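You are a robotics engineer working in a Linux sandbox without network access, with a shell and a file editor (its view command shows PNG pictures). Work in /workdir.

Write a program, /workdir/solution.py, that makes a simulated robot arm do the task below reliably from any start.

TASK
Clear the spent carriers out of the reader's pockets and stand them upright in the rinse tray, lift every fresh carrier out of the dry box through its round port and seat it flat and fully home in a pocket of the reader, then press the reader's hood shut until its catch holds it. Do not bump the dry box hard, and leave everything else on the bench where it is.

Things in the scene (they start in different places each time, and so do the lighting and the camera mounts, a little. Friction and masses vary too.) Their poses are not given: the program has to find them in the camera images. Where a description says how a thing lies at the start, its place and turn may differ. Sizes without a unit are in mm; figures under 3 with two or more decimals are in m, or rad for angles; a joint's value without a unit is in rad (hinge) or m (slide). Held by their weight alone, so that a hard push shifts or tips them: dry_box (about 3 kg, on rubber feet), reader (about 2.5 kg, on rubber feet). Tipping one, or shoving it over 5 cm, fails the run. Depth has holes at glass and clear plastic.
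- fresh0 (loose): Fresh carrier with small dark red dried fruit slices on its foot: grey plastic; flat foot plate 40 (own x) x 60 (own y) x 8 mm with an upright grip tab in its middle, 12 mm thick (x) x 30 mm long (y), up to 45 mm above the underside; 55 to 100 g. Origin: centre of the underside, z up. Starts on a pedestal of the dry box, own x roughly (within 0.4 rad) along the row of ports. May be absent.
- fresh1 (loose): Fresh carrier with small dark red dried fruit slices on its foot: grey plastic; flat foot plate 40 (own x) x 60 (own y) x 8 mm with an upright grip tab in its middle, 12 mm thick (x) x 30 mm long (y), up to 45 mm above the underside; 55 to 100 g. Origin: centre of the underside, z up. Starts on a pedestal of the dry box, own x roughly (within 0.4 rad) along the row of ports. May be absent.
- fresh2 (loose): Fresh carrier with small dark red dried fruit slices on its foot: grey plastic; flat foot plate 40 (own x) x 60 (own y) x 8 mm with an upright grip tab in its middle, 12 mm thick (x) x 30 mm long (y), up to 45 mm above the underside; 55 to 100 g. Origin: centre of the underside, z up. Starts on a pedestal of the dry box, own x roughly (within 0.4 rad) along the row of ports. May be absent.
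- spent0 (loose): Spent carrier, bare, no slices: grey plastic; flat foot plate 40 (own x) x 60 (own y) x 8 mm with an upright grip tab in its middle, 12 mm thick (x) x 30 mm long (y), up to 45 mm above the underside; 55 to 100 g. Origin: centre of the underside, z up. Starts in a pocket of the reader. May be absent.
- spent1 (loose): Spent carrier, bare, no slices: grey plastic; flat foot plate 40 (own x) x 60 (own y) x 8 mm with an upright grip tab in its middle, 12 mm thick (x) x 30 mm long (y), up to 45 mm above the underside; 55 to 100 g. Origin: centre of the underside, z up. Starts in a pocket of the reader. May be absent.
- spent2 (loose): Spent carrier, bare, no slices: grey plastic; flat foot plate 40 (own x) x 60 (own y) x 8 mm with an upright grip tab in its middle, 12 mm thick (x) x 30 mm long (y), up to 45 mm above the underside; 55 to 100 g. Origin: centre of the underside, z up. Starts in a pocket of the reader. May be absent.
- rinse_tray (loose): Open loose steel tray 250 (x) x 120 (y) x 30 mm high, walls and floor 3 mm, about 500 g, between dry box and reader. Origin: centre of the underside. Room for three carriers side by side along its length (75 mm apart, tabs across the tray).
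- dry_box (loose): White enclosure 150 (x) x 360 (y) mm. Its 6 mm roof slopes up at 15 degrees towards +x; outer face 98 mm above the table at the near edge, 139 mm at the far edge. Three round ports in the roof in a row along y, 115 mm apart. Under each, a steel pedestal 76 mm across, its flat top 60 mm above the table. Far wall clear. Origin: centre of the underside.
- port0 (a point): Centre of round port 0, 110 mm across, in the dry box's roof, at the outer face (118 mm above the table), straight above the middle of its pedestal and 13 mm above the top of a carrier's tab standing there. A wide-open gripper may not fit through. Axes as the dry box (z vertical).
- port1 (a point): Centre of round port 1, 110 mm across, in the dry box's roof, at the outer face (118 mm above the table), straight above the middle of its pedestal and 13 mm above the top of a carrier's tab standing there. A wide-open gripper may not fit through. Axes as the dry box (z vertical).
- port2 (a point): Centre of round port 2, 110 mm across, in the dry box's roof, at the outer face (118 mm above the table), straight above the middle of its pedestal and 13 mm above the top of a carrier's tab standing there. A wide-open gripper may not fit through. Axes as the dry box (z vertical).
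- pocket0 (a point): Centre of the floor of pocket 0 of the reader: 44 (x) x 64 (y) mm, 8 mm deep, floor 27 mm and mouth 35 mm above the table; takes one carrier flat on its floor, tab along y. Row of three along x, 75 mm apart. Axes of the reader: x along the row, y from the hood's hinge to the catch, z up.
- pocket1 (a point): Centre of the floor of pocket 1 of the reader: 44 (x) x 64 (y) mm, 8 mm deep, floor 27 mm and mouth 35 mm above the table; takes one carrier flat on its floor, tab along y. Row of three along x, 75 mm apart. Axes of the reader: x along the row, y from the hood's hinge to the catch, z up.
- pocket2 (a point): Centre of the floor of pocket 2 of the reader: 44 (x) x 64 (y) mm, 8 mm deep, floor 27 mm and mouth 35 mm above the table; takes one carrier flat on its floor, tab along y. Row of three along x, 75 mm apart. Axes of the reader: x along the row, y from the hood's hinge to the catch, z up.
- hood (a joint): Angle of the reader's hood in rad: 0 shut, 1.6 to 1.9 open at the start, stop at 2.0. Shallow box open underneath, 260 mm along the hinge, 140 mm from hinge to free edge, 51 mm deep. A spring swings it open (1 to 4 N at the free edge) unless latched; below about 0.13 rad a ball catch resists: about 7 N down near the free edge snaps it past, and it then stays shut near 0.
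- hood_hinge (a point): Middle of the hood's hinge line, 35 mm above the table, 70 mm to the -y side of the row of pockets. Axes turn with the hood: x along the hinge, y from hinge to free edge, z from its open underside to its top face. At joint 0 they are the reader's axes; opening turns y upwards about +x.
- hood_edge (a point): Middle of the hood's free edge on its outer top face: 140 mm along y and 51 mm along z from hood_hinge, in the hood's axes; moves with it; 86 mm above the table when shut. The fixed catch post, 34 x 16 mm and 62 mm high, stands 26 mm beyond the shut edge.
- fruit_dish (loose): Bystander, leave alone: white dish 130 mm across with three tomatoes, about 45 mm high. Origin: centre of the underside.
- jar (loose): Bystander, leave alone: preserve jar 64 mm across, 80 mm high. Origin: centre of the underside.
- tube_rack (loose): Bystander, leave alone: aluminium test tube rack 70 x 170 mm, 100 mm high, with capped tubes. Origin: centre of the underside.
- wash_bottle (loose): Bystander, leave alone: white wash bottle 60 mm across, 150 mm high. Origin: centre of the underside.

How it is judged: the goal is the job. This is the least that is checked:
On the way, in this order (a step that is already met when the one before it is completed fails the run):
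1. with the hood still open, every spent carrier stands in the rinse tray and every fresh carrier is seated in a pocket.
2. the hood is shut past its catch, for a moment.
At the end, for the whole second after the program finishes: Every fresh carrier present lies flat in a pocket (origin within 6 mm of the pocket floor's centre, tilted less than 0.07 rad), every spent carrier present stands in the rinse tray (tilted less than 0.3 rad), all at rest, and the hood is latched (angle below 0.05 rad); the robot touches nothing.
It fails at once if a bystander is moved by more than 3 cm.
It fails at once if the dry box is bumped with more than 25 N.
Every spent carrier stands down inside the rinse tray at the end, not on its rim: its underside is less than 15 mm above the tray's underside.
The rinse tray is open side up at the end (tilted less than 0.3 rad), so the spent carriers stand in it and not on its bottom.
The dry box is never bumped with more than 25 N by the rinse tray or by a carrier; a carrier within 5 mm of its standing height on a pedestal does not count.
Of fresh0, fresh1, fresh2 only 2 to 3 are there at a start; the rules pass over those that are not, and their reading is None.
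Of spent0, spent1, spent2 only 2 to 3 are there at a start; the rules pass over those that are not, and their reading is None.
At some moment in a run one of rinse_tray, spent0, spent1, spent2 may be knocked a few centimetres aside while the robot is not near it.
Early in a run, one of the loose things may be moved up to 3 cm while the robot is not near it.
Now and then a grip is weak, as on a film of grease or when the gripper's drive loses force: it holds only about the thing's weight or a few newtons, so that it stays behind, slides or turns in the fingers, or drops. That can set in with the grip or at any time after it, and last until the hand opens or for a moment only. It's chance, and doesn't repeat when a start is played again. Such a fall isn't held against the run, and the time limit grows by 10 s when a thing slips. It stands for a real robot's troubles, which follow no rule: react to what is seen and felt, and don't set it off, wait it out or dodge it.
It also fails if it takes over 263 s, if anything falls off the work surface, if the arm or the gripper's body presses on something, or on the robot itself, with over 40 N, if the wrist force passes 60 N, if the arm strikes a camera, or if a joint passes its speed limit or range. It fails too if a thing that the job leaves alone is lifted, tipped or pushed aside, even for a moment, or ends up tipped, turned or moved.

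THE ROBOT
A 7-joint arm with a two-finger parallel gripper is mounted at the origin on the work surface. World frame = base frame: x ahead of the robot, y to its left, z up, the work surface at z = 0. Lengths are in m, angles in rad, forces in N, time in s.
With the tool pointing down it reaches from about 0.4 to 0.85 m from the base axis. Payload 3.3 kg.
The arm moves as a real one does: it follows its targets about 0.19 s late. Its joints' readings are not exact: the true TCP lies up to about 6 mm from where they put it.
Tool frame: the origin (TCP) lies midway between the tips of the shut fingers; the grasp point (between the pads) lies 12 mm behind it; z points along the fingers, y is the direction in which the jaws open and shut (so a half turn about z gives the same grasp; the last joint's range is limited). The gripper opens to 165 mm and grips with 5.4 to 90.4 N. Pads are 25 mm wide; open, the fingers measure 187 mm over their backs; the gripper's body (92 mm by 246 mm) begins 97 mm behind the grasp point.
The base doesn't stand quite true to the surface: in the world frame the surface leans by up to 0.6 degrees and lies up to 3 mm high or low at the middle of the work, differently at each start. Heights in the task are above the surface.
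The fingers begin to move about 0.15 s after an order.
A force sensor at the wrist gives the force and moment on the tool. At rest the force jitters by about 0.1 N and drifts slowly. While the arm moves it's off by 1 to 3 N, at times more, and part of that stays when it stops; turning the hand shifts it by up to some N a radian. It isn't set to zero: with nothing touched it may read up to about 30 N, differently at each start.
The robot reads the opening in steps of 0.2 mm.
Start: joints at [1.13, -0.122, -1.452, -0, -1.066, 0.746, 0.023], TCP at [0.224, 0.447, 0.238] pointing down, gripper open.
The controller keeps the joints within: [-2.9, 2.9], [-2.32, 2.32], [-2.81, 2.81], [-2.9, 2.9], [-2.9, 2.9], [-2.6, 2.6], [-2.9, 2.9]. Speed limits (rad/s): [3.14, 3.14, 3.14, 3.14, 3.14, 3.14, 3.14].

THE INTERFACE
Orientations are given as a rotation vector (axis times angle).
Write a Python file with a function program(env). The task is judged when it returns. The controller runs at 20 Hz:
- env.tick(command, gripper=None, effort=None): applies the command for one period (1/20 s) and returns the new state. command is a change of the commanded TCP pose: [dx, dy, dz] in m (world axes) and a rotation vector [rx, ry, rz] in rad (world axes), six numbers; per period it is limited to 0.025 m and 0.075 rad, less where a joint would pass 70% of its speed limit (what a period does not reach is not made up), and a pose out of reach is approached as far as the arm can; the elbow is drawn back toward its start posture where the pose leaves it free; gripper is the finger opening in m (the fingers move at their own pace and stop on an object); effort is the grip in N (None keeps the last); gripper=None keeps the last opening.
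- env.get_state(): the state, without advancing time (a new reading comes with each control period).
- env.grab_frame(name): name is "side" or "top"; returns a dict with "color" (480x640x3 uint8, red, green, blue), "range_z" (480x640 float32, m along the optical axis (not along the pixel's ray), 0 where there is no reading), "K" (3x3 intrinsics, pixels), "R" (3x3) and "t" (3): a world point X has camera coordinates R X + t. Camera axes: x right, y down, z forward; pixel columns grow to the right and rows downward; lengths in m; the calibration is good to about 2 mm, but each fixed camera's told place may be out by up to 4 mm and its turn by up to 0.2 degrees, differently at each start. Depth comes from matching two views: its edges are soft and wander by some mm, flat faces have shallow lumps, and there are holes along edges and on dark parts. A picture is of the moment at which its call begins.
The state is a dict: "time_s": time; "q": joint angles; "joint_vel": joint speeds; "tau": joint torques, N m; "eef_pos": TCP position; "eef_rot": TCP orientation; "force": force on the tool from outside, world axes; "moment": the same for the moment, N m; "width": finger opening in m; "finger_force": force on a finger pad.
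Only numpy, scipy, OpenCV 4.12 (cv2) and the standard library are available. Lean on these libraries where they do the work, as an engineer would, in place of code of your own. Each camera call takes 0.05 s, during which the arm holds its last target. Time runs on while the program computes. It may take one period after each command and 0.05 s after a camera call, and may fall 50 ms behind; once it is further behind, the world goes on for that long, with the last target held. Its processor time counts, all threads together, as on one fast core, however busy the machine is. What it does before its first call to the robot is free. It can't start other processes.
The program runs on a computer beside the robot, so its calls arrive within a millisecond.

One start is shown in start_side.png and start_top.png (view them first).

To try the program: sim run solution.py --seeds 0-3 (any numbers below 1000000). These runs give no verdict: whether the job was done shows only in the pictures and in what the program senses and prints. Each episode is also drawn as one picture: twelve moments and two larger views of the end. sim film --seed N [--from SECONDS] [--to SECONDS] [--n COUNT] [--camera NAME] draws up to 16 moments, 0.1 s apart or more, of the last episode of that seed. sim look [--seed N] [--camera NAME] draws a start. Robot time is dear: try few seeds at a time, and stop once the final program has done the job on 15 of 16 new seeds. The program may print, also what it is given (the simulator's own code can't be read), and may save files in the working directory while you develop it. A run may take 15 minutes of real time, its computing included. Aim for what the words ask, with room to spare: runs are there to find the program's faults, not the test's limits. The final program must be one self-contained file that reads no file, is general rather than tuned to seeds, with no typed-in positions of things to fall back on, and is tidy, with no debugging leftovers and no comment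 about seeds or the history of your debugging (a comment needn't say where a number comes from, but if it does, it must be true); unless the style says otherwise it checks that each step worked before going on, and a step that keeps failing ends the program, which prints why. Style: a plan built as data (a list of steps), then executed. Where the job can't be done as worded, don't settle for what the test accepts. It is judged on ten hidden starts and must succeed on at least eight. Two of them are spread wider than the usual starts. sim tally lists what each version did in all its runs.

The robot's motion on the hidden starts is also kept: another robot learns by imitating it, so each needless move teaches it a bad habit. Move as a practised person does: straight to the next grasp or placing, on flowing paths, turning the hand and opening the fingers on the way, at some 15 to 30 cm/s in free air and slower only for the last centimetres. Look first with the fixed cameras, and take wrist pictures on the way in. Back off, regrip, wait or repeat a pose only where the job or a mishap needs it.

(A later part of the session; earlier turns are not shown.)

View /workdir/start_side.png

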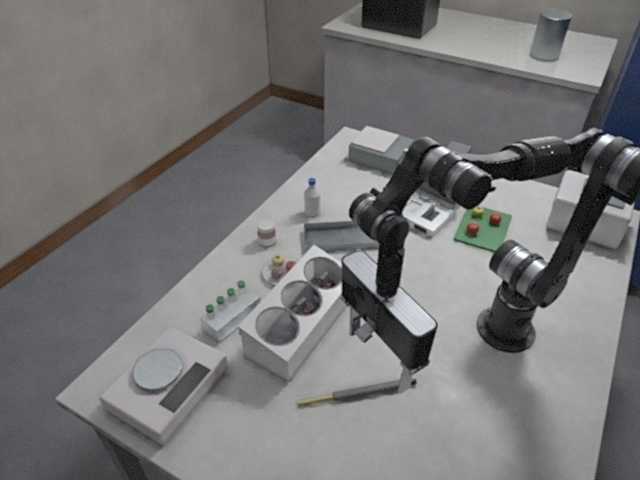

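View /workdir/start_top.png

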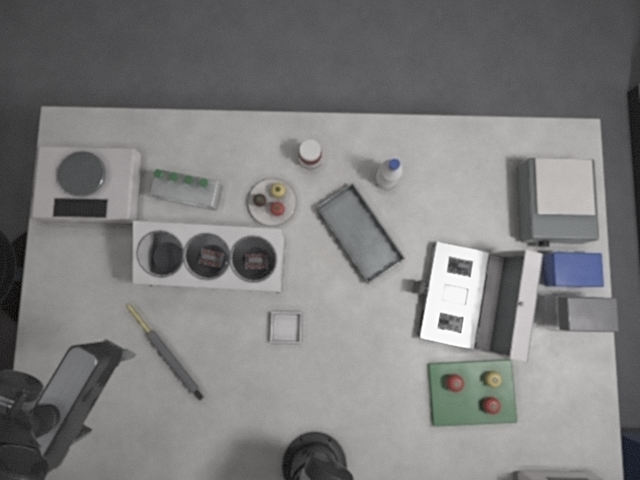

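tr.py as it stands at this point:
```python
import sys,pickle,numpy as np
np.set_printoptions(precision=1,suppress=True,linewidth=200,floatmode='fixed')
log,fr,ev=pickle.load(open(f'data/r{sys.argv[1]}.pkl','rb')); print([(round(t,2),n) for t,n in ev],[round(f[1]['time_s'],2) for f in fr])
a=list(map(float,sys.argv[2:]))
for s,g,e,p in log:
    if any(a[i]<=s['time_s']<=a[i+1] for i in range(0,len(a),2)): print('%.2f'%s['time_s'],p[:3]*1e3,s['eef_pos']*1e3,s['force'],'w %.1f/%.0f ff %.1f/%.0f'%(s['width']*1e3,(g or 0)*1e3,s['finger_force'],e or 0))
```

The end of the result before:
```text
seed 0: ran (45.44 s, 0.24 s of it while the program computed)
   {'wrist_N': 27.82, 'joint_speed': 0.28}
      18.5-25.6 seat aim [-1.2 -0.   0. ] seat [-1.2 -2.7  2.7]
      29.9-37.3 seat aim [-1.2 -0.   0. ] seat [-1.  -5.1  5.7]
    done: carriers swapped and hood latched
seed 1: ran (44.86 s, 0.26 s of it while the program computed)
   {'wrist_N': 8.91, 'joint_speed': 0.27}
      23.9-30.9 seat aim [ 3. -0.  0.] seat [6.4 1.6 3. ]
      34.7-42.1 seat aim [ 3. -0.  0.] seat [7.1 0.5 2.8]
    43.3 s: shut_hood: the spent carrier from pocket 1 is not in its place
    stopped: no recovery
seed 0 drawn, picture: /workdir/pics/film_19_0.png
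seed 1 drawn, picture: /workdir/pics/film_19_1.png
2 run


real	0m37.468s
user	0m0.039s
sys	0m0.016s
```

View /workdir/pics/film_19_0.png

View /workdir/pics/film_19_1.png

```bash
cd /workdir; python3 tr.py 0 4.6 5.9 7.8 9.2 33.4 37.5 39.5 45.5; python3 tr.py 1 4 5.8
```

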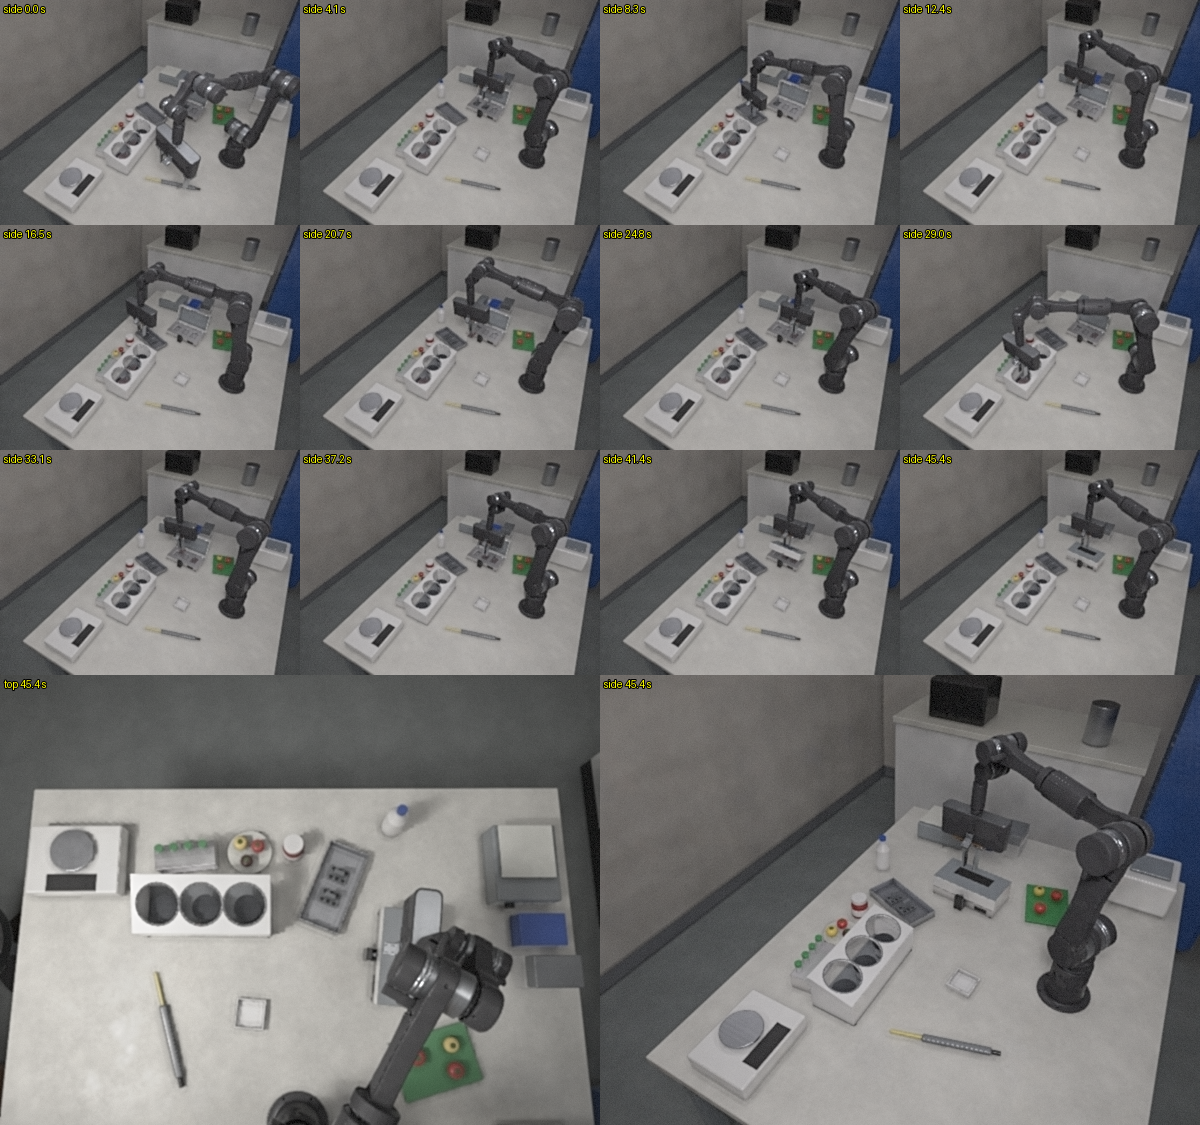

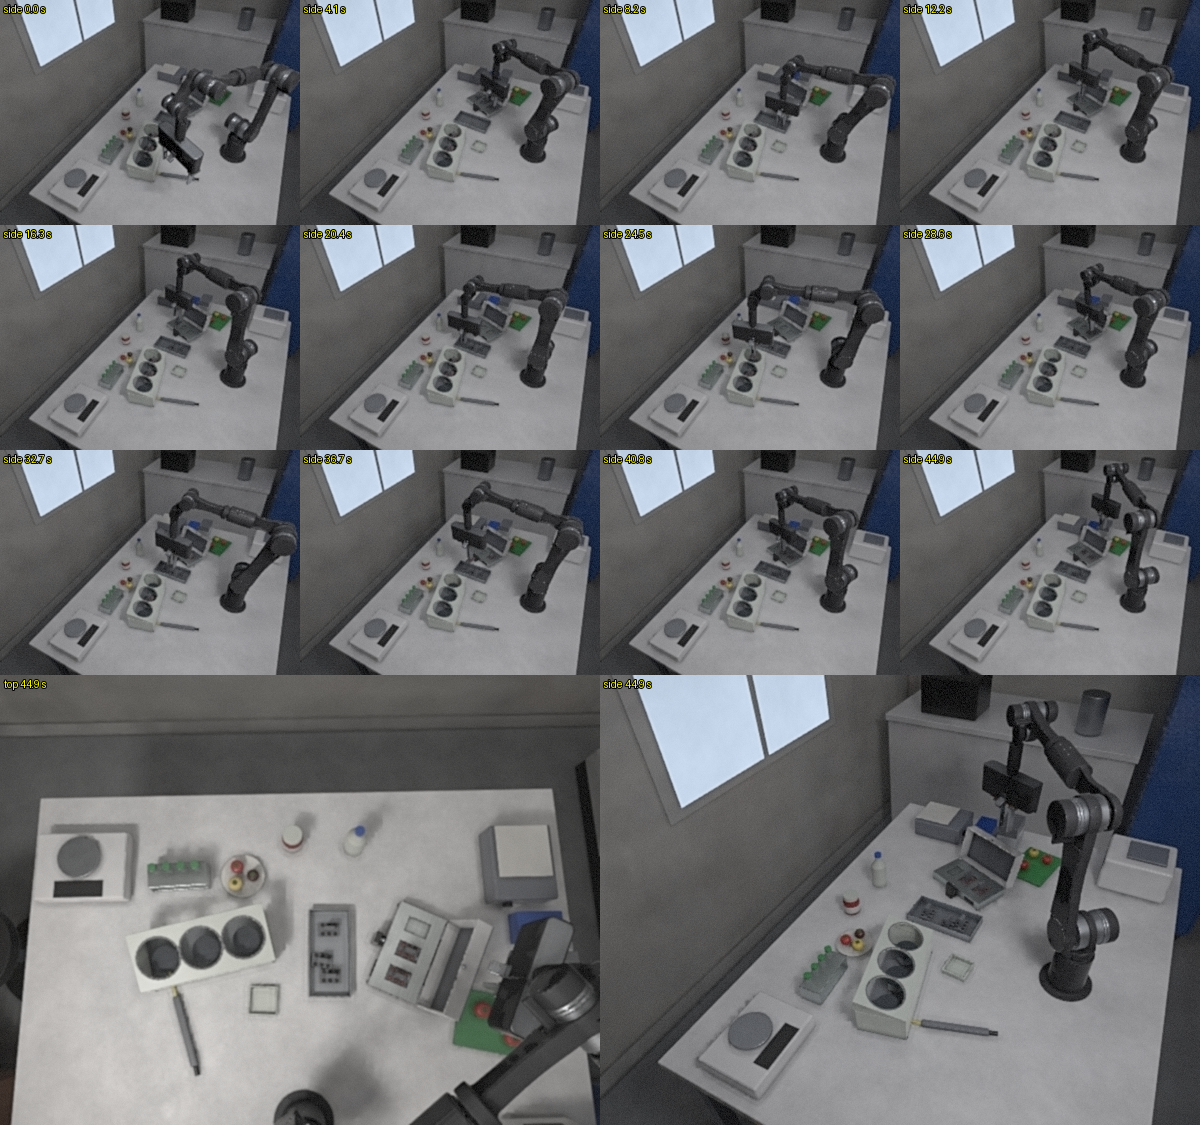

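```text
[(0.15, 'pick'), (4.49, 'close_on_tab'), (5.14, 'stand_in_tray'), (8.69, 'pick'), (10.94, 'close_on_tab'), (11.59, 'stand_in_tray'), (15.09, 'pick'), (18.04, 'close_on_tab'), (18.54, 'seat_in_pocket'), (22.09, 'feel_for_walls'), (25.64, 'pick'), (29.44, 'close_on_tab'), (29.94, 'seat_in_pocket'), (33.79, 'feel_for_walls'), (37.34, 'shut_hood')] [0.05, 0.1, 0.2, 0.25, 0.3, 2.44, 5.19, 8.74, 11.64, 15.94, 20.19, 27.44, 31.94, 38.64, 44.09, 44.14]
4.64 [ 441.8 -290.6   48.0] [ 443.8 -290.3   52.0] [  2.0   6.5 -10.7] w 43.9/32 ff 0.0/8
4.69 [ 441.8 -290.6   48.0] [ 443.8 -290.3   51.0] [  1.4   6.0 -10.5] w 41.6/28 ff 0.0/8
4.74 [ 441.8 -290.6   48.0] [ 443.8 -290.5   50.5] [  1.6   6.2 -10.3] w 38.0/24 ff 0.0/8
4.79 [ 441.8 -290.6   48.0] [ 443.8 -290.7   50.2] [  1.6   6.1 -10.4] w 34.2/20 ff 0.0/8
4.84 [ 441.8 -290.6   48.0] [ 443.7 -290.9   50.0] [  1.7   6.3 -10.2] w 30.2/16 ff 0.0/8
4.89 [ 441.8 -290.6   48.0] [ 443.7 -291.1   49.9] [  1.8   6.2 -10.4] w 26.3/12 ff 0.0/8
4.94 [ 441.8 -290.6   48.0] [ 443.6 -291.2   49.9] [  1.8   6.3 -10.2] w 22.3/8 ff 0.0/8
4.99 [ 441.8 -290.6   48.0] [ 443.5 -291.4   49.8] [  1.8   6.1 -10.2] w 18.4/4 ff 0.0/8
5.04 [ 441.8 -290.6   48.0] [ 441.7 -290.6   49.8] [-2.8  8.1 -8.3] w 14.4/0 ff 0.0/8
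5.09 [ 441.1 -290.5   48.0] [ 441.9 -291.0   49.6] [  1.3   5.8 -10.8] w 11.9/0 ff 8.0/8
5.14 [ 441.1 -290.5   48.0] [ 442.3 -291.3   49.5] [  1.2   6.0 -11.4] w 11.7/0 ff 55.0/55
5.24 [ 441.1 -290.5   49.5] [ 442.2 -291.3   49.4] [ 1.5  6.2 -8.3] w 11.7/0 ff 55.0/55
5.29 [ 441.1 -290.5   52.0] [ 442.2 -291.3   49.4] [ 1.4  6.1 -8.2] w 11.7/0 ff 55.0/55
5.34 [ 441.1 -290.5   56.2] [ 442.2 -291.3   49.4] [ 1.6  6.1 -8.7] w 11.7/0 ff 55.0/55
5.39 [ 441.1 -290.5   60.7] [ 442.3 -291.2   49.6] [  1.5   6.2 -11.6] w 11.7/0 ff 55.0/55
5.44 [ 441.1 -290.5   66.5] [ 442.2 -291.2   50.6] [  2.1   5.8 -12.3] w 11.7/0 ff 55.0/55
5.49 [ 441.1 -290.5   74.3] [ 441.5 -290.8   53.6] [  1.5   6.0 -11.9] w 11.7/0 ff 55.0/55
5.54 [ 441.1 -290.5   84.0] [ 441.0 -290.5   58.1] [  1.5   6.4 -11.9] w 11.7/0 ff 55.0/55
5.59 [ 441.1 -290.5   95.5] [ 440.8 -290.4   64.2] [  0.9   6.7 -12.0] w 11.7/0 ff 55.0/55
5.64 [ 441.1 -290.5  106.2] [ 441.0 -290.6   71.9] [  1.0   6.3 -12.3] w 11.7/0 ff 55.0/55
5.69 [ 441.1 -290.5  114.9] [ 441.5 -291.0   81.1] [  1.9   6.4 -11.0] w 11.7/0 ff 55.0/55
5.74 [ 442.3 -289.1  122.0] [ 442.2 -291.4   91.1] [  2.0   5.8 -10.4] w 11.7/0 ff 55.0/55
5.79 [ 446.1 -284.8  128.3] [ 443.0 -292.0  100.9] [  2.0   5.5 -10.1] w 11.7/0 ff 55.0/55
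5.84 [ 452.0 -278.0  133.3] [ 443.8 -292.3  110.0] [  2.0   5.4 -10.8] w 11.7/0 ff 55.0/55
5.89 [ 459.6 -269.4  137.2] [ 444.4 -292.4  118.0] [ 0.5  3.7 -9.9] w 11.7/0 ff 55.0/55
7.84 [616.1 -90.9  27.2] [617.3 -92.1  33.2] [  3.0   6.3 -11.0] w 11.7/0 ff 55.0/55
7.89 [616.1 -90.9  26.5] [617.4 -92.0  32.3] [  3.1   6.4 -10.9] w 11.7/0 ff 55.0/55
7.94 [616.1 -90.9  25.7] [617.5 -92.0  31.4] [  2.9   6.5 -10.9] w 11.7/0 ff 55.0/55
7.99 [616.1 -90.9  25.0] [617.5 -92.0  30.6] [  2.6   6.0 -11.0] w 11.7/0 ff 55.0/55
8.04 [616.1 -90.9  24.2] [617.5 -92.0  29.8] [  2.8   6.4 -11.0] w 11.7/0 ff 55.0/55
8.09 [616.1 -90.9  23.5] [617.5 -92.0  29.0] [  2.9   6.5 -10.8] w 11.7/0 ff 55.0/55
8.14 [616.1 -90.9  22.7] [617.5 -92.0  28.2] [  2.8   6.2 -10.8] w 11.7/0 ff 55.0/55
8.19 [616.1 -90.9  22.0] [617.5 -91.9  27.4] [  2.9   6.5 -10.8] w 11.7/0 ff 55.0/55
8.24 [616.1 -90.9  21.2] [617.5 -92.0  26.6] [  2.9   6.3 -10.7] w 11.7/0 ff 55.0/55
8.29 [616.1 -90.9  20.5] [617.5 -92.0  25.9] [  3.0   6.3 -11.1] w 11.7/0 ff 55.0/55
8.34 [616.1 -90.9  19.7] [617.5 -92.0  25.5] [ 2.7  6.6 -7.5] w 11.7/0 ff 55.0/55
8.39 [616.1 -90.9  24.2] [617.5 -92.0  25.5] [ 1.5  5.8 -2.9] w 11.7/0 ff 55.0/55
8.44 [616.1 -90.9  24.2] [617.5 -92.0  25.5] [ 1.8  6.0 -3.4] w 11.7/34 ff 55.0/55
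8.49 [616.1 -90.9  24.2] [617.5 -92.0  25.5] [ 2.2  6.0 -3.5] w 11.7/34 ff 55.0/55
8.54 [616.1 -90.9  24.2] [617.5 -92.0  25.5] [ 2.1  6.1 -3.4] w 11.7/34 ff 55.0/55
8.59 [616.1 -90.9  24.2] [617.7 -92.0  25.1] [  2.9   6.2 -12.2] w 17.5/34 ff 0.0/55
8.64 [616.1 -90.9  24.2] [617.8 -91.9  25.4] [ 2.8  6.0 -9.1] w 27.2/34 ff 0.0/55
8.69 [616.1 -90.9  24.2] [617.8 -91.9  25.2] [  2.7   6.2 -10.6] w 31.7/34 ff 0.0/55
8.79 [616.1 -90.9  25.7] [617.5 -91.9  25.2] [ 3.0  6.3 -9.7] w 33.7/44 ff 0.0/8
8.84 [616.1 -90.9  28.2] [617.2 -91.9  25.1] [  2.9   6.3 -10.9] w 33.8/44 ff 0.0/8
8.89 [616.1 -90.9  32.4] [616.8 -91.8  25.2] [  2.8   6.1 -10.5] w 34.0/44 ff 0.0/8
8.94 [616.1 -90.9  36.9] [616.2 -91.7  26.0] [  2.6   6.0 -11.4] w 39.1/44 ff 0.0/8
8.99 [616.1 -90.9  42.8] [615.8 -91.6  28.1] [  2.6   5.9 -10.9] w 42.3/44 ff 0.0/8
9.04 [616.1 -90.9  50.7] [615.6 -91.6  31.6] [  2.6   6.1 -10.9] w 43.4/44 ff 0.0/8
9.09 [616.1 -90.9  60.5] [615.7 -91.6  36.3] [  2.3   5.9 -11.0] w 43.7/44 ff 0.0/8
9.14 [616.1 -90.9  72.0] [616.1 -91.6  42.4] [  3.2   6.3 -11.0] w 43.9/44 ff 0.0/8
9.19 [616.1 -90.9  82.5] [616.5 -91.7  50.0] [  3.1   5.6 -11.6] w 43.9/44 ff 0.0/8
33.44 [ 438.3 -297.7   86.6] [ 441.5 -291.7  108.0] [  1.6   4.8 -11.7] w 11.7/0 ff 55.0/55
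33.49 [ 438.3 -297.7   83.7] [ 440.6 -294.8  102.1] [  1.4   6.0 -11.9] w 11.7/0 ff 55.0/55
33.54 [ 438.3 -297.7   80.7] [ 440.0 -296.5   97.0] [  1.3   5.3 -11.5] w 11.7/0 ff 55.0/55
33.59 [ 438.3 -297.7   77.7] [ 439.8 -297.5   92.6] [  1.8   5.8 -11.6] w 11.7/0 ff 55.0/55
33.64 [ 438.3 -297.7   74.7] [ 439.8 -298.0   88.8] [  2.1   6.1 -11.5] w 11.7/0 ff 55.0/55
33.69 [ 438.3 -297.7   71.8] [ 439.9 -298.2   85.3] [  1.7   6.4 -11.4] w 11.7/0 ff 55.0/55
33.74 [ 438.3 -297.7   68.8] [ 439.9 -298.3   81.9] [  1.8   5.9 -11.8] w 11.7/0 ff 55.0/55
33.79 [ 438.3 -297.7   67.1] [ 440.0 -298.4   78.7] [  2.1   5.7 -11.0] w 11.7/0 ff 55.0/55
33.84 [ 438.3 -297.7   66.4] [ 440.0 -298.3   75.7] [  2.2   6.0 -11.5] w 11.7/0 ff 55.0/55
33.89 [ 438.3 -297.7   65.6] [ 440.1 -298.0   73.0] [  1.8   5.8 -11.4] w 11.7/0 ff 55.0/55
33.94 [ 438.3 -297.7   64.9] [ 440.1 -297.8   71.0] [  1.7   6.1 -11.6] w 11.7/0 ff 55.0/55
33.99 [ 438.3 -297.7   64.1] [ 440.3 -297.5   69.5] [  1.7   5.9 -11.5] w 11.7/0 ff 55.0/55
34.04 [ 438.3 -297.7   63.4] [ 440.7 -297.2   68.3] [  1.8   6.0 -11.1] w 11.7/0 ff 55.0/55
34.09 [ 438.3 -297.7   62.6] [ 440.7 -297.4   67.3] [  1.8   6.1 -11.2] w 11.7/0 ff 55.0/55
34.14 [ 438.3 -297.7   61.9] [ 440.5 -297.7   66.4] [  1.7   5.9 -11.3] w 11.7/0 ff 55.0/55
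34.19 [ 438.3 -297.7   61.1] [ 440.3 -297.9   65.6] [  1.6   6.1 -11.5] w 11.7/0 ff 55.0/55
34.24 [ 438.3 -297.7   60.4] [ 440.2 -298.2   64.8] [  1.7   6.1 -11.4] w 11.7/0 ff 55.0/55
34.29 [ 438.3 -297.7   59.6] [ 440.1 -298.4   64.0] [  1.6   6.2 -11.4] w 11.7/0 ff 55.0/55
34.34 [ 438.3 -297.7   58.9] [ 439.9 -298.5   63.3] [  1.9   6.3 -11.4] w 11.7/0 ff 55.0/55
34.39 [ 438.3 -297.7   58.1] [ 439.8 -298.6   62.5] [  1.4   6.1 -11.4] w 11.7/0 ff 55.0/55
34.44 [ 438.3 -297.7   57.4] [ 439.8 -298.7   61.7] [  1.6   6.1 -11.4] w 11.7/0 ff 55.0/55
34.49 [ 438.3 -297.7   56.6] [ 439.7 -298.8   60.9] [  1.8   6.3 -11.3] w 11.7/0 ff 55.0/55
34.54 [ 438.3 -297.7   55.9] [ 439.7 -298.8   60.2] [  1.4   6.6 -11.0] w 11.7/0 ff 55.0/55
34.59 [ 438.3 -297.7   55.1] [ 439.6 -298.9   59.4] [  1.5   6.1 -11.3] w 11.7/0 ff 55.0/55
34.64 [ 438.3 -297.7   54.4] [ 439.6 -298.9   58.6] [  1.6   6.3 -11.3] w 11.7/0 ff 55.0/55
34.69 [ 438.3 -297.7   53.6] [ 439.6 -298.9   58.0] [ 1.5  6.6 -8.7] w 11.7/0 ff 55.0/55
34.74 [ 438.3 -297.7   57.7] [ 439.6 -298.9   57.7] [ 1.4  7.6 -5.2] w 11.7/0 ff 55.0/55
34.79 [ 438.3 -297.7   58.7] [ 439.6 -298.9   57.7] [ 1.4  7.7 -5.5] w 11.7/0 ff 55.0/55
34.84 [ 438.3 -297.7   58.7] [ 439.6 -299.0   57.7] [ 1.4  7.5 -5.5] w 11.7/0 ff 55.0/55
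34.89 [ 438.3 -297.7   58.7] [ 439.6 -298.9   57.7] [ 1.4  7.6 -5.5] w 11.7/0 ff 55.0/55
34.94 [ 438.3 -297.7   58.7] [ 439.6 -298.9   57.7] [ 1.8  7.3 -5.8] w 11.7/0 ff 55.0/55
34.99 [ 438.3 -297.7   58.7] [ 439.6 -298.9   57.7] [ 2.1  7.0 -6.5] w 11.7/0 ff 55.0/55
35.04 [ 438.9 -297.1   58.7] [ 439.6 -298.9   57.8] [ 2.2  6.9 -7.6] w 11.7/0 ff 55.0/55
35.09 [ 439.6 -296.6   58.7] [ 439.5 -298.9   57.9] [ 2.4  6.4 -9.2] w 11.7/0 ff 55.0/55
35.14 [ 440.3 -296.1   58.7] [ 439.5 -298.9   58.1] [  2.4   6.1 -10.8] w 11.7/0 ff 55.0/55
35.19 [ 440.9 -295.6   58.7] [ 439.3 -298.8   58.4] [  1.6   6.1 -11.4] w 11.7/0 ff 55.0/55
35.24 [ 441.6 -295.0   58.7] [ 439.3 -298.5   58.8] [  1.3   6.1 -11.3] w 11.7/0 ff 55.0/55
35.29 [ 442.3 -294.5   58.7] [ 439.9 -298.3   59.4] [  1.0   6.1 -11.1] w 11.7/0 ff 55.0/55
35.34 [ 442.9 -294.0   58.7] [ 440.7 -298.1   59.9] [  1.7   6.0 -10.9] w 11.7/0 ff 55.0/55
35.39 [ 443.6 -293.5   58.7] [ 441.5 -297.6   60.2] [  1.6   6.1 -11.4] w 11.7/0 ff 55.0/55
35.44 [ 444.3 -292.9   58.7] [ 442.2 -297.0   60.4] [  1.3   5.8 -11.5] w 11.7/0 ff 55.0/55
35.49 [ 444.9 -292.4   58.7] [ 443.0 -296.3   60.5] [  1.5   5.8 -11.5] w 11.7/0 ff 55.0/55
35.54 [ 445.6 -291.9   58.7] [ 443.8 -295.5   60.5] [  1.5   5.7 -11.3] w 11.7/0 ff 55.0/55
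35.59 [ 446.3 -291.4   58.7] [ 444.6 -294.5   60.4] [  1.9   6.3 -11.4] w 11.7/0 ff 55.0/55
35.64 [ 447.0 -290.8   58.7] [ 445.2 -293.9   60.4] [  1.7   6.1 -11.5] w 11.7/0 ff 55.0/55
35.69 [ 447.6 -290.3   58.7] [ 445.9 -293.3   60.4] [  1.7   6.1 -11.4] w 11.7/0 ff 55.0/55
35.74 [ 448.3 -289.8   58.7] [ 446.1 -292.8   60.3] [  0.3   5.7 -11.5] w 11.7/0 ff 55.0/55
35.79 [ 449.0 -289.3   58.7] [ 446.2 -292.7   60.3] [  0.2   6.1 -10.8] w 11.7/0 ff 55.0/55
35.84 [ 449.6 -288.8   58.7] [ 446.1 -292.8   60.3] [  0.3   6.6 -10.9] w 11.7/0 ff 55.0/55
35.89 [ 450.3 -288.2   58.7] [ 446.3 -292.3   60.3] [ -0.3   4.9 -11.0] w 11.7/0 ff 55.0/55
35.94 [ 450.0 -288.4   58.5] [ 446.5 -291.5   60.4] [ -1.5   4.5 -10.5] w 11.7/0 ff 55.0/55
35.99 [ 449.5 -288.8   58.3] [ 446.6 -291.1   60.3] [-3.0  3.7 -9.8] w 11.7/0 ff 55.0/55
36.04 [ 448.9 -289.2   57.9] [ 446.6 -291.1   60.3] [-3.4  3.8 -9.8] w 11.7/0 ff 55.0/55
36.09 [ 448.2 -289.7   57.6] [ 446.7 -291.2   60.3] [ -4.0   4.2 -10.8] w 11.7/0 ff 55.0/55
36.14 [ 447.6 -290.2   57.2] [ 446.6 -291.3   60.2] [ -4.2   4.3 -10.0] w 11.7/0 ff 55.0/55
36.19 [ 447.0 -290.6   56.9] [ 446.3 -291.4   60.0] [-4.1  4.5 -9.4] w 11.7/0 ff 55.0/55
36.24 [ 446.3 -291.1   56.5] [ 446.1 -291.5   59.7] [-4.0  4.5 -9.2] w 11.7/0 ff 55.0/55
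36.29 [ 445.7 -291.6   56.2] [ 445.8 -291.5   59.4] [-3.7  4.8 -9.1] w 11.7/0 ff 55.0/55
36.34 [ 445.0 -292.0   55.8] [ 445.5 -291.6   59.1] [-3.6  4.6 -8.9] w 11.7/0 ff 55.0/55
36.39 [ 444.4 -292.5   55.5] [ 445.3 -291.7   58.7] [-3.5  5.0 -9.1] w 11.7/0 ff 55.0/55
36.44 [ 443.7 -292.9   55.1] [ 445.0 -291.8   58.3] [-3.1  5.6 -9.2] w 11.7/0 ff 55.0/55
36.49 [ 443.1 -293.4   54.8] [ 444.7 -291.9   57.9] [-3.1  6.2 -8.6] w 11.7/0 ff 55.0/55
36.54 [ 442.5 -293.9   54.4] [ 444.4 -292.1   57.4] [-2.8  6.8 -8.5] w 11.7/0 ff 55.0/55
36.59 [ 441.8 -294.3   54.1] [ 444.1 -292.4   56.9] [-2.9  7.9 -8.5] w 11.7/0 ff 55.0/55
36.64 [ 441.2 -294.8   53.7] [ 443.7 -292.6   56.4] [-2.5  8.0 -9.3] w 11.7/0 ff 55.0/55
36.69 [ 440.6 -295.2   53.4] [ 443.4 -293.0   56.0] [-2.1  9.0 -9.8] w 11.7/0 ff 55.0/55
36.74 [ 440.2 -295.5   53.2] [ 443.1 -293.3   55.5] [-2.2  9.0 -9.9] w 11.7/0 ff 55.0/55
36.79 [ 440.2 -295.5   52.5] [ 442.9 -293.6   55.2] [-1.8  9.4 -9.9] w 11.7/0 ff 55.0/55
36.84 [ 440.2 -295.5   51.7] [ 442.6 -293.8   54.9] [-1.8  9.6 -9.1] w 11.7/0 ff 55.0/55
36.89 [ 440.2 -295.5   51.0] [ 442.5 -293.9   54.7] [-2.2  9.8 -7.8] w 11.7/0 ff 55.0/55
36.94 [ 440.2 -295.5   50.2] [ 442.4 -293.9   54.4] [-1.9 10.3 -6.9] w 11.7/0 ff 55.0/55
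36.99 [ 440.2 -295.5   49.5] [ 442.4 -294.0   54.0] [-2.0 10.6 -6.3] w 11.7/0 ff 55.0/55
37.04 [ 440.2 -295.5   53.7] [ 442.3 -294.0   53.5] [-2.1 10.2 -6.5] w 11.7/0 ff 55.0/55
37.09 [ 440.2 -295.5   53.7] [ 442.3 -294.0   53.2] [-1.9 10.3 -7.8] w 11.7/34 ff 55.0/55
37.14 [ 440.2 -295.5   53.7] [ 442.3 -294.0   53.3] [ -1.4   9.9 -12.3] w 11.7/34 ff 55.0/55
37.19 [ 440.2 -295.5   53.7] [ 442.3 -294.0   53.3] [ -0.8   9.9 -14.2] w 11.7/34 ff 55.0/55
37.24 [ 440.2 -295.5   53.7] [ 444.3 -295.8   53.9] [ 1.2  5.9 -9.0] w 17.5/34 ff 0.0/55
37.29 [ 440.2 -295.5   53.7] [ 446.5 -297.7   54.4] [  3.7   5.1 -10.1] w 27.2/34 ff 0.0/55
37.34 [ 440.2 -295.5   53.7] [ 446.0 -297.6   54.5] [  1.9   6.5 -10.1] w 31.7/34 ff 0.0/55
37.39 [ 440.2 -295.5   55.2] [ 444.9 -297.3   54.6] [  1.8   5.9 -10.3] w 33.1/34 ff 0.0/55
37.44 [ 440.2 -295.5   57.7] [ 443.8 -296.9   54.7] [  1.7   6.1 -10.8] w 33.7/34 ff 0.0/55
37.49 [ 440.2 -295.5   62.0] [ 442.7 -296.5   55.2] [  1.3   6.0 -10.9] w 33.8/34 ff 0.0/55
39.54 [ 418.2 -476.1  134.0] [ 420.8 -479.9  138.3] [  1.7   5.9 -10.9] w 34.0/34 ff 0.0/55
39.59 [ 418.6 -473.2  134.0] [ 420.7 -479.4  136.5] [ 2.2  6.6 -9.8] w 34.0/34 ff 0.0/55
39.64 [ 418.9 -470.3  134.0] [ 420.0 -479.0  134.7] [  2.3   6.4 -10.7] w 34.0/34 ff 0.0/55
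39.69 [ 419.3 -467.4  134.0] [ 419.3 -478.3  133.5] [  2.0   6.1 -10.8] w 34.0/34 ff 0.0/55
39.74 [ 419.6 -464.5  134.0] [ 418.7 -477.5  133.1] [  1.5   5.2 -10.5] w 34.0/34 ff 0.0/55
39.79 [ 420.0 -461.5  134.0] [ 418.8 -475.2  133.1] [  1.2   5.7 -10.5] w 34.0/34 ff 0.0/55
39.84 [ 420.3 -458.8  134.7] [ 419.4 -472.3  133.3] [  1.6   6.1 -10.4] w 34.0/34 ff 0.0/55
39.89 [ 420.6 -456.4  136.3] [ 419.8 -469.2  133.7] [  1.8   5.8 -10.2] w 34.0/34 ff 0.0/55
39.94 [ 420.9 -453.9  137.9] [ 420.4 -466.1  134.2] [  2.0   6.2 -10.8] w 34.0/34 ff 0.0/55
39.99 [ 421.2 -451.4  139.4] [ 421.0 -463.0  135.1] [  1.8   6.8 -11.2] w 34.0/34 ff 1.0/55
40.04 [ 421.5 -448.9  140.9] [ 421.5 -460.8  136.5] [ 0.1  4.7 -9.9] w 34.0/34 ff 1.2/55
40.09 [ 421.8 -446.4  142.3] [ 421.7 -458.8  138.0] [  0.5   3.6 -10.7] w 34.0/34 ff 1.0/55
40.14 [ 422.2 -443.0  144.1] [ 422.0 -456.3  139.6] [ 0.6  3.7 -9.8] w 34.0/34 ff 1.2/55
40.19 [ 422.8 -438.2  146.5] [ 422.3 -453.8  141.2] [ 1.1  3.6 -9.5] w 34.0/34 ff 1.2/55
40.24 [ 423.6 -431.6  149.6] [ 422.5 -451.1  142.9] [ 0.8  3.2 -9.4] w 34.0/34 ff 1.2/55
40.29 [ 424.5 -424.4  152.5] [ 422.9 -447.7  144.8] [ 0.9  2.8 -9.6] w 34.0/34 ff 1.4/55
40.34 [ 425.3 -417.1  155.4] [ 423.5 -443.1  147.2] [ 0.7  2.1 -8.1] w 34.0/34 ff 1.6/55
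40.39 [ 426.2 -409.7  157.9] [ 424.2 -437.4  150.0] [-0.5  2.4 -7.5] w 34.0/34 ff 1.7/55
40.44 [ 427.1 -402.2  160.0] [ 425.0 -430.9  152.8] [ 0.0  2.5 -7.1] w 34.0/34 ff 1.7/55
40.49 [ 428.0 -394.6  161.6] [ 425.9 -423.9  155.5] [ 0.9  2.3 -6.8] w 34.0/34 ff 1.8/55
40.54 [ 429.0 -386.9  162.7] [ 426.8 -416.4  158.0] [ 0.4  2.6 -5.9] w 34.0/34 ff 1.9/55
40.59 [ 429.9 -379.1  163.4] [ 427.8 -408.8  160.1] [ 0.0  2.9 -6.4] w 34.0/34 ff 1.8/55
40.64 [ 430.8 -371.4  163.5] [ 428.8 -400.9  161.8] [-0.1  2.9 -5.5] w 34.0/34 ff 1.8/55
40.69 [ 431.8 -363.6  163.2] [ 429.7 -393.0  163.0] [ 0.2  2.6 -5.7] w 34.0/34 ff 1.8/55
40.74 [ 432.7 -355.8  162.5] [ 430.7 -385.0  163.8] [ 0.2  3.6 -5.7] w 34.0/34 ff 1.8/55
40.79 [ 433.6 -348.1  161.2] [ 431.6 -376.9  164.1] [ 0.1  4.0 -6.2] w 34.0/34 ff 1.7/55
40.84 [ 434.6 -340.5  159.5] [ 432.6 -368.9  163.9] [-0.0  4.3 -6.3] w 34.0/34 ff 1.6/55
40.89 [ 435.5 -333.0  157.3] [ 433.5 -361.1  163.3] [ 0.5  4.5 -7.1] w 34.0/34 ff 1.5/55
40.94 [ 436.4 -325.7  154.7] [ 434.4 -353.3  162.2] [ 0.2  4.3 -7.4] w 34.0/34 ff 1.4/55
40.99 [ 437.2 -318.5  151.6] [ 435.3 -345.4  160.7] [ 0.3  4.0 -7.8] w 34.0/34 ff 1.3/55
41.04 [ 438.1 -311.6  148.1] [ 436.3 -337.6  158.6] [-0.1  4.6 -8.3] w 34.0/34 ff 1.2/55
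41.09 [ 438.9 -304.9  144.1] [ 437.2 -330.2  156.1] [ 0.1  4.4 -8.2] w 34.0/34 ff 1.1/55
41.14 [ 439.6 -298.4  139.8] [ 438.0 -323.1  153.3] [-0.3  5.0 -8.7] w 34.0/34 ff 1.1/55
41.19 [ 440.4 -292.2  135.0] [ 438.8 -316.5  150.2] [-0.2  4.5 -8.1] w 34.0/34 ff 1.2/55
41.24 [ 441.1 -286.2  129.9] [ 439.5 -309.9  146.7] [ 0.1  4.4 -8.1] w 34.0/34 ff 1.2/55
41.29 [ 441.8 -280.7  124.4] [ 440.3 -303.5  142.7] [-0.0  4.9 -8.0] w 34.0/34 ff 1.2/55
41.34 [ 442.4 -275.5  118.8] [ 441.0 -297.2  138.4] [-0.3  5.4 -8.0] w 34.0/34 ff 1.2/55
41.39 [ 442.9 -271.6  113.9] [ 441.7 -291.0  133.6] [ 0.1  5.2 -8.0] w 34.0/34 ff 1.2/55
41.44 [ 443.2 -269.1  110.7] [ 442.4 -285.1  128.5] [ 0.0  4.6 -9.7] w 34.0/34 ff 1.0/55
41.49 [ 443.4 -267.6  108.4] [ 443.0 -279.8  123.4] [  0.3   4.8 -10.1] w 34.0/34 ff 0.9/55
41.54 [ 443.4 -267.2  107.4] [ 443.5 -275.7  119.0] [ 0.4  4.7 -9.2] w 34.0/34 ff 0.9/55
41.59 [ 443.5 -266.8  106.4] [ 443.8 -272.8  115.5] [ 0.2  4.6 -9.4] w 34.0/34 ff 1.0/55
41.64 [ 443.5 -266.4  105.4] [ 444.1 -270.7  112.9] [ 0.0  5.1 -8.8] w 34.0/34 ff 1.0/55
41.69 [ 443.6 -266.0  104.4] [ 444.2 -269.3  111.0] [ 0.0  5.4 -8.5] w 34.0/34 ff 1.1/55
41.74 [ 443.6 -265.6  103.4] [ 444.3 -268.3  109.5] [ 0.2  6.1 -7.8] w 34.0/34 ff 1.3/55
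41.79 [ 443.7 -265.2  102.4] [ 444.4 -267.5  108.3] [-0.4  6.8 -7.2] w 34.0/34 ff 1.4/55
41.84 [ 443.7 -264.8  101.4] [ 444.5 -266.8  107.2] [-0.5  7.1 -6.8] w 34.0/34 ff 1.6/55
41.89 [ 443.7 -264.4  100.4] [ 444.6 -266.0  106.1] [-0.8  7.4 -6.7] w 34.0/34 ff 1.6/55
41.94 [ 443.8 -264.0   99.4] [ 444.7 -265.3  105.0] [-0.7  7.2 -6.7] w 34.0/34 ff 1.6/55
41.99 [ 443.8 -263.6   98.4] [ 444.9 -264.6  103.9] [-0.9  7.6 -6.8] w 34.0/34 ff 1.6/55
42.04 [ 443.9 -263.2   97.4] [ 445.0 -264.0  102.8] [-1.1  7.5 -6.9] w 34.0/34 ff 1.6/55
42.09 [ 443.9 -262.8   96.4] [ 445.1 -263.4  101.8] [-0.8  8.8 -6.6] w 34.0/34 ff 1.8/55
42.14 [ 444.0 -262.4   95.4] [ 445.2 -263.2  100.9] [-0.6  9.9 -5.5] w 34.0/34 ff 2.1/55
42.19 [ 444.0 -262.0   94.4] [ 445.4 -263.0  100.0] [-0.0 10.1 -5.4] w 34.0/34 ff 2.2/55
42.24 [ 444.1 -261.6   93.4] [ 445.6 -262.9   99.0] [ 0.2 10.4 -5.0] w 34.0/34 ff 2.2/55
42.29 [ 444.1 -261.2   92.4] [ 445.8 -262.7   98.1] [ 0.3 10.4 -4.9] w 34.0/34 ff 2.3/55
42.34 [ 444.2 -260.8   91.4] [ 445.9 -262.4   97.3] [-0.3 10.9 -0.6] w 34.0/34 ff 4.7/55
42.39 [ 444.2 -260.4   90.4] [ 445.9 -262.2   97.0] [-1.2 10.7  1.1] w 34.0/34 ff 5.2/55
42.44 [ 444.3 -260.0   89.4] [ 445.9 -261.8   96.2] [-1.2 11.1  1.2] w 34.0/34 ff 5.2/55
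42.49 [ 444.3 -259.6   88.4] [ 446.0 -261.3   95.4] [-0.9 11.7  0.9] w 34.0/34 ff 5.1/55
42.54 [ 444.4 -259.2   87.4] [ 446.0 -260.8   94.4] [-0.9 12.0  0.2] w 34.0/34 ff 4.8/55
42.59 [ 444.4 -258.8   86.4] [ 446.1 -260.2   93.3] [-0.4 12.2 -0.5] w 34.0/34 ff 4.5/55
42.64 [ 444.5 -258.4   85.4] [ 446.1 -259.6   92.3] [-0.2 12.2 -1.5] w 34.0/34 ff 4.1/55
42.69 [ 444.5 -258.0   84.4] [ 446.2 -259.1   91.2] [ 0.2 12.8 -2.2] w 34.0/34 ff 3.7/55
42.74 [ 444.6 -257.6   83.4] [ 446.3 -258.5   90.1] [ 0.2 12.6 -3.3] w 34.0/34 ff 3.2/55
42.79 [ 444.6 -257.2   82.4] [ 446.4 -258.1   89.0] [ 0.2 11.3 -5.2] w 34.0/34 ff 2.4/55
42.84 [ 444.7 -256.8   81.4] [ 446.8 -258.3   87.9] [ 0.5  9.0 -7.2] w 34.0/34 ff 1.4/55
42.89 [ 444.7 -256.4   80.4] [ 447.3 -258.7   86.8] [ 1.0  8.0 -8.7] w 34.0/34 ff 0.8/55
42.94 [ 444.8 -256.0   79.4] [ 447.7 -259.2   85.9] [ 1.3  7.1 -9.6] w 34.0/34 ff 0.4/55
42.99 [ 444.8 -255.6   78.4] [ 447.9 -259.4   84.9] [  2.0   6.5 -10.0] w 34.0/34 ff 0.1/55
43.04 [ 444.8 -255.2   77.4] [ 448.0 -259.1   84.1] [ 2.0  7.4 -6.6] w 34.0/34 ff 1.7/55
43.09 [ 444.9 -254.8   76.4] [ 448.0 -259.0   83.8] [0.9 6.8 1.5] w 34.0/34 ff 5.6/55
43.14 [ 444.9 -254.5   75.4] [ 448.0 -258.9   83.7] [0.1 7.3 7.1] w 34.0/34 ff 8.5/55
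43.19 [ 445.0 -254.1   74.4] [ 448.0 -258.9   83.6] [-0.6  7.3 12.6] w 34.0/34 ff 11.3/55
43.24 [ 445.0 -254.1   76.0] [ 448.0 -258.9   83.5] [-1.5  7.6 17.7] w 34.0/34 ff 14.0/55
43.29 [ 445.0 -254.1   78.3] [ 448.0 -258.9   83.5] [-1.7  7.5 18.3] w 34.0/34 ff 14.2/55
43.34 [ 445.0 -254.1   83.0] [ 448.0 -258.9   83.5] [-1.5  7.6 15.0] w 34.0/34 ff 12.6/55
43.39 [ 445.0 -254.1   89.6] [ 448.0 -259.0   83.6] [-1.0  7.5 10.1] w 34.0/34 ff 10.3/55
43.44 [ 445.0 -254.1   98.1] [ 448.0 -259.0   83.9] [ 0.8  6.2 -1.8] w 34.0/34 ff 4.3/55
43.49 [ 445.0 -254.1  108.5] [ 448.0 -259.0   84.6] [  1.7   5.8 -12.2] w 34.0/34 ff 0.1/55
43.54 [ 445.0 -254.1  120.3] [ 447.1 -258.4   88.0] [  1.7   6.2 -12.8] w 34.0/34 ff 0.0/55
43.59 [ 445.0 -254.1  130.7] [ 445.5 -257.2   94.6] [  1.9   6.3 -12.7] w 34.0/34 ff 0.0/55
43.64 [ 445.0 -254.1  139.2] [ 444.4 -256.2  103.7] [  1.1   6.4 -11.3] w 34.0/34 ff 0.0/55
43.69 [ 445.0 -254.1  145.9] [ 445.2 -256.3  113.8] [  2.2   5.9 -10.2] w 34.0/34 ff 0.0/55
43.74 [ 445.0 -254.1  150.5] [ 446.5 -256.6  123.9] [ 1.6  6.2 -9.7] w 34.0/34 ff 0.0/55
43.79 [ 445.0 -254.1  152.8] [ 447.8 -256.7  133.0] [ 1.7  6.1 -8.6] w 34.0/34 ff 0.0/55
43.84 [ 445.0 -254.1  154.4] [ 448.9 -256.7  140.6] [ 2.5  6.6 -8.6] w 34.0/34 ff 0.0/55
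43.89 [ 445.0 -254.1  154.4] [ 448.6 -256.6  146.3] [ 1.6  6.2 -8.9] w 34.0/34 ff 0.0/55
43.94 [ 445.0 -254.1  154.4] [ 448.1 -256.2  150.2] [ 1.6  6.4 -9.2] w 34.0/34 ff 0.0/55
43.99 [ 445.0 -254.1  154.4] [ 447.6 -255.9  152.6] [ 1.6  5.7 -9.3] w 34.0/34 ff 0.0/55
44.04 [ 445.0 -254.1  154.4] [ 447.1 -255.6  154.0] [ 1.7  6.0 -9.7] w 34.0/34 ff 0.0/55
[(0.15, 'pick'), (4.29, 'close_on_tab'), (4.94, 'stand_in_tray'), (8.19, 'pick'), (10.44, 'close_on_tab'), (11.09, 'stand_in_tray'), (14.64, 'pick'), (16.99, 'close_on_tab'), (17.64, 'stand_in_tray'), (21.09, 'pick'), (23.39, 'close_on_tab'), (23.89, 'seat_in_pocket'), (26.99, 'feel_for_walls'), (30.89, 'pick'), (34.19, 'close_on_tab'), (34.69, 'seat_in_pocket'), (38.19, 'feel_for_walls'), (42.09, 'shut_hood'), (43.34, 'recover')] [0.05, 0.1, 0.2, 0.25, 0.3, 2.29, 4.99, 8.24, 11.14, 14.69, 17.69, 21.14, 25.04, 32.19, 36.29, 43.39, 43.44, 43.49]
4.04 [ 381.2 -269.0   60.6] [ 382.4 -268.6   76.8] [ 0.9 -5.4 -3.0] w 43.9/44 ff 0.0/8
4.09 [ 381.2 -269.0   57.7] [ 382.6 -268.7   72.8] [ 1.2 -5.6 -3.1] w 43.9/44 ff 0.0/8
4.14 [ 381.2 -269.0   54.7] [ 382.7 -268.8   69.2] [ 1.2 -5.6 -2.5] w 43.9/44 ff 0.0/8
4.19 [ 381.2 -269.0   51.7] [ 382.9 -268.8   65.8] [ 0.8 -6.0 -2.7] w 43.9/44 ff 0.0/8
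4.24 [ 381.2 -269.0   49.0] [ 383.0 -268.7   62.5] [ 1.1 -5.8 -2.8] w 43.9/44 ff 0.0/8
4.29 [ 381.2 -269.0   48.0] [ 383.0 -268.7   59.3] [ 1.2 -5.7 -2.6] w 43.9/44 ff 0.0/8
4.34 [ 381.2 -269.0   48.0] [ 382.9 -268.6   56.4] [ 1.2 -5.9 -2.8] w 43.9/40 ff 0.0/8
4.39 [ 381.2 -269.0   48.0] [ 382.8 -268.4   54.1] [ 0.9 -5.8 -2.8] w 43.9/36 ff 0.0/8
4.44 [ 381.2 -269.0   48.0] [ 382.7 -268.4   52.5] [ 0.9 -5.9 -2.9] w 43.9/32 ff 0.0/8
4.49 [ 381.2 -269.0   48.0] [ 382.8 -268.4   51.5] [ 1.0 -5.6 -2.8] w 41.6/28 ff 0.0/8
4.54 [ 381.2 -269.0   48.0] [ 382.8 -268.4   51.0] [ 1.1 -5.8 -2.8] w 38.0/24 ff 0.0/8
4.59 [ 381.2 -269.0   48.0] [ 382.9 -268.5   50.7] [ 1.1 -5.8 -2.8] w 34.2/20 ff 0.0/8
4.64 [ 381.2 -269.0   48.0] [ 383.0 -268.5   50.6] [ 1.1 -5.9 -2.6] w 30.2/16 ff 0.0/8
4.69 [ 381.2 -269.0   48.0] [ 383.3 -268.7   50.5] [ 2.7 -6.8 -2.6] w 26.3/12 ff 0.4/8
4.74 [ 381.3 -269.1   48.0] [ 383.8 -269.0   50.5] [ 2.2 -6.3 -2.9] w 22.3/8 ff 0.3/8
4.79 [ 381.3 -269.1   48.0] [ 384.8 -269.3   50.7] [ 3.5 -7.1 -0.1] w 18.4/4 ff 1.8/8
4.84 [ 381.6 -269.2   48.0] [ 386.5 -270.1   50.8] [ 4.7 -8.2 -1.2] w 14.4/0 ff 1.7/8
4.89 [ 382.2 -269.5   48.0] [ 387.4 -270.5   50.9] [ 5.7 -8.6 -0.2] w 12.1/0 ff 8.0/8
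4.94 [ 383.0 -269.9   48.0] [ 387.6 -270.6   50.8] [ 5.7 -8.7  0.5] w 11.7/0 ff 54.9/55
5.04 [ 383.0 -269.9   49.5] [ 387.7 -270.7   50.7] [ 3.7 -7.8  4.7] w 11.7/0 ff 54.9/55
5.09 [ 383.0 -269.9   51.9] [ 387.7 -270.7   50.7] [ 3.6 -7.9  2.8] w 11.7/0 ff 54.9/55
5.14 [ 383.0 -269.9   56.1] [ 387.7 -270.7   50.8] [ 4.1 -8.2 -2.2] w 11.7/0 ff 54.9/55
5.19 [ 383.0 -269.9   60.6] [ 387.6 -270.6   51.2] [ 5.8 -8.8 -7.6] w 11.7/0 ff 54.9/55
5.24 [ 383.0 -269.9   66.3] [ 387.6 -270.5   52.7] [ 6.1 -8.6 -7.7] w 11.7/0 ff 54.9/55
5.29 [ 383.0 -269.9   74.0] [ 387.8 -270.1   55.1] [ 6.1 -9.3 -8.1] w 11.7/0 ff 54.9/55
5.34 [ 383.0 -269.9   83.6] [ 387.9 -269.6   58.8] [ 6.1 -9.4 -8.1] w 11.7/0 ff 54.9/55
5.39 [ 383.0 -269.9   95.0] [ 383.3 -266.5   63.8] [ 0.2 -5.9 -6.0] w 11.7/0 ff 54.9/55
5.44 [ 383.0 -269.9  105.8] [ 379.6 -264.6   70.0] [-0.8 -4.4 -6.1] w 11.7/0 ff 54.9/55
5.49 [ 383.0 -269.9  114.6] [ 380.4 -265.7   78.7] [ 1.1 -5.4 -4.9] w 11.7/0 ff 54.9/55
5.54 [ 383.0 -268.7  121.7] [ 382.1 -267.6   88.9] [ 1.6 -5.8 -3.0] w 11.7/0 ff 54.9/55
5.59 [ 383.3 -264.3  127.8] [ 384.5 -269.2   99.2] [ 3.3 -5.7 -3.7] w 11.7/0 ff 54.9/55
5.64 [ 383.6 -256.7  132.5] [ 385.4 -269.4  108.7] [ 1.6 -7.4 -2.9] w 11.7/0 ff 54.9/55
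5.69 [ 384.1 -246.9  136.0] [ 385.7 -267.5  116.9] [ 0.8 -7.4 -3.1] w 11.7/0 ff 54.9/55
5.74 [ 384.6 -235.6  138.1] [ 386.0 -263.5  123.7] [ 0.7 -6.8 -2.9] w 11.7/0 ff 54.9/55
5.79 [ 385.1 -224.2  139.2] [ 386.3 -257.3  129.3] [ 1.0 -7.0 -3.1] w 11.7/0 ff 54.9/55
```

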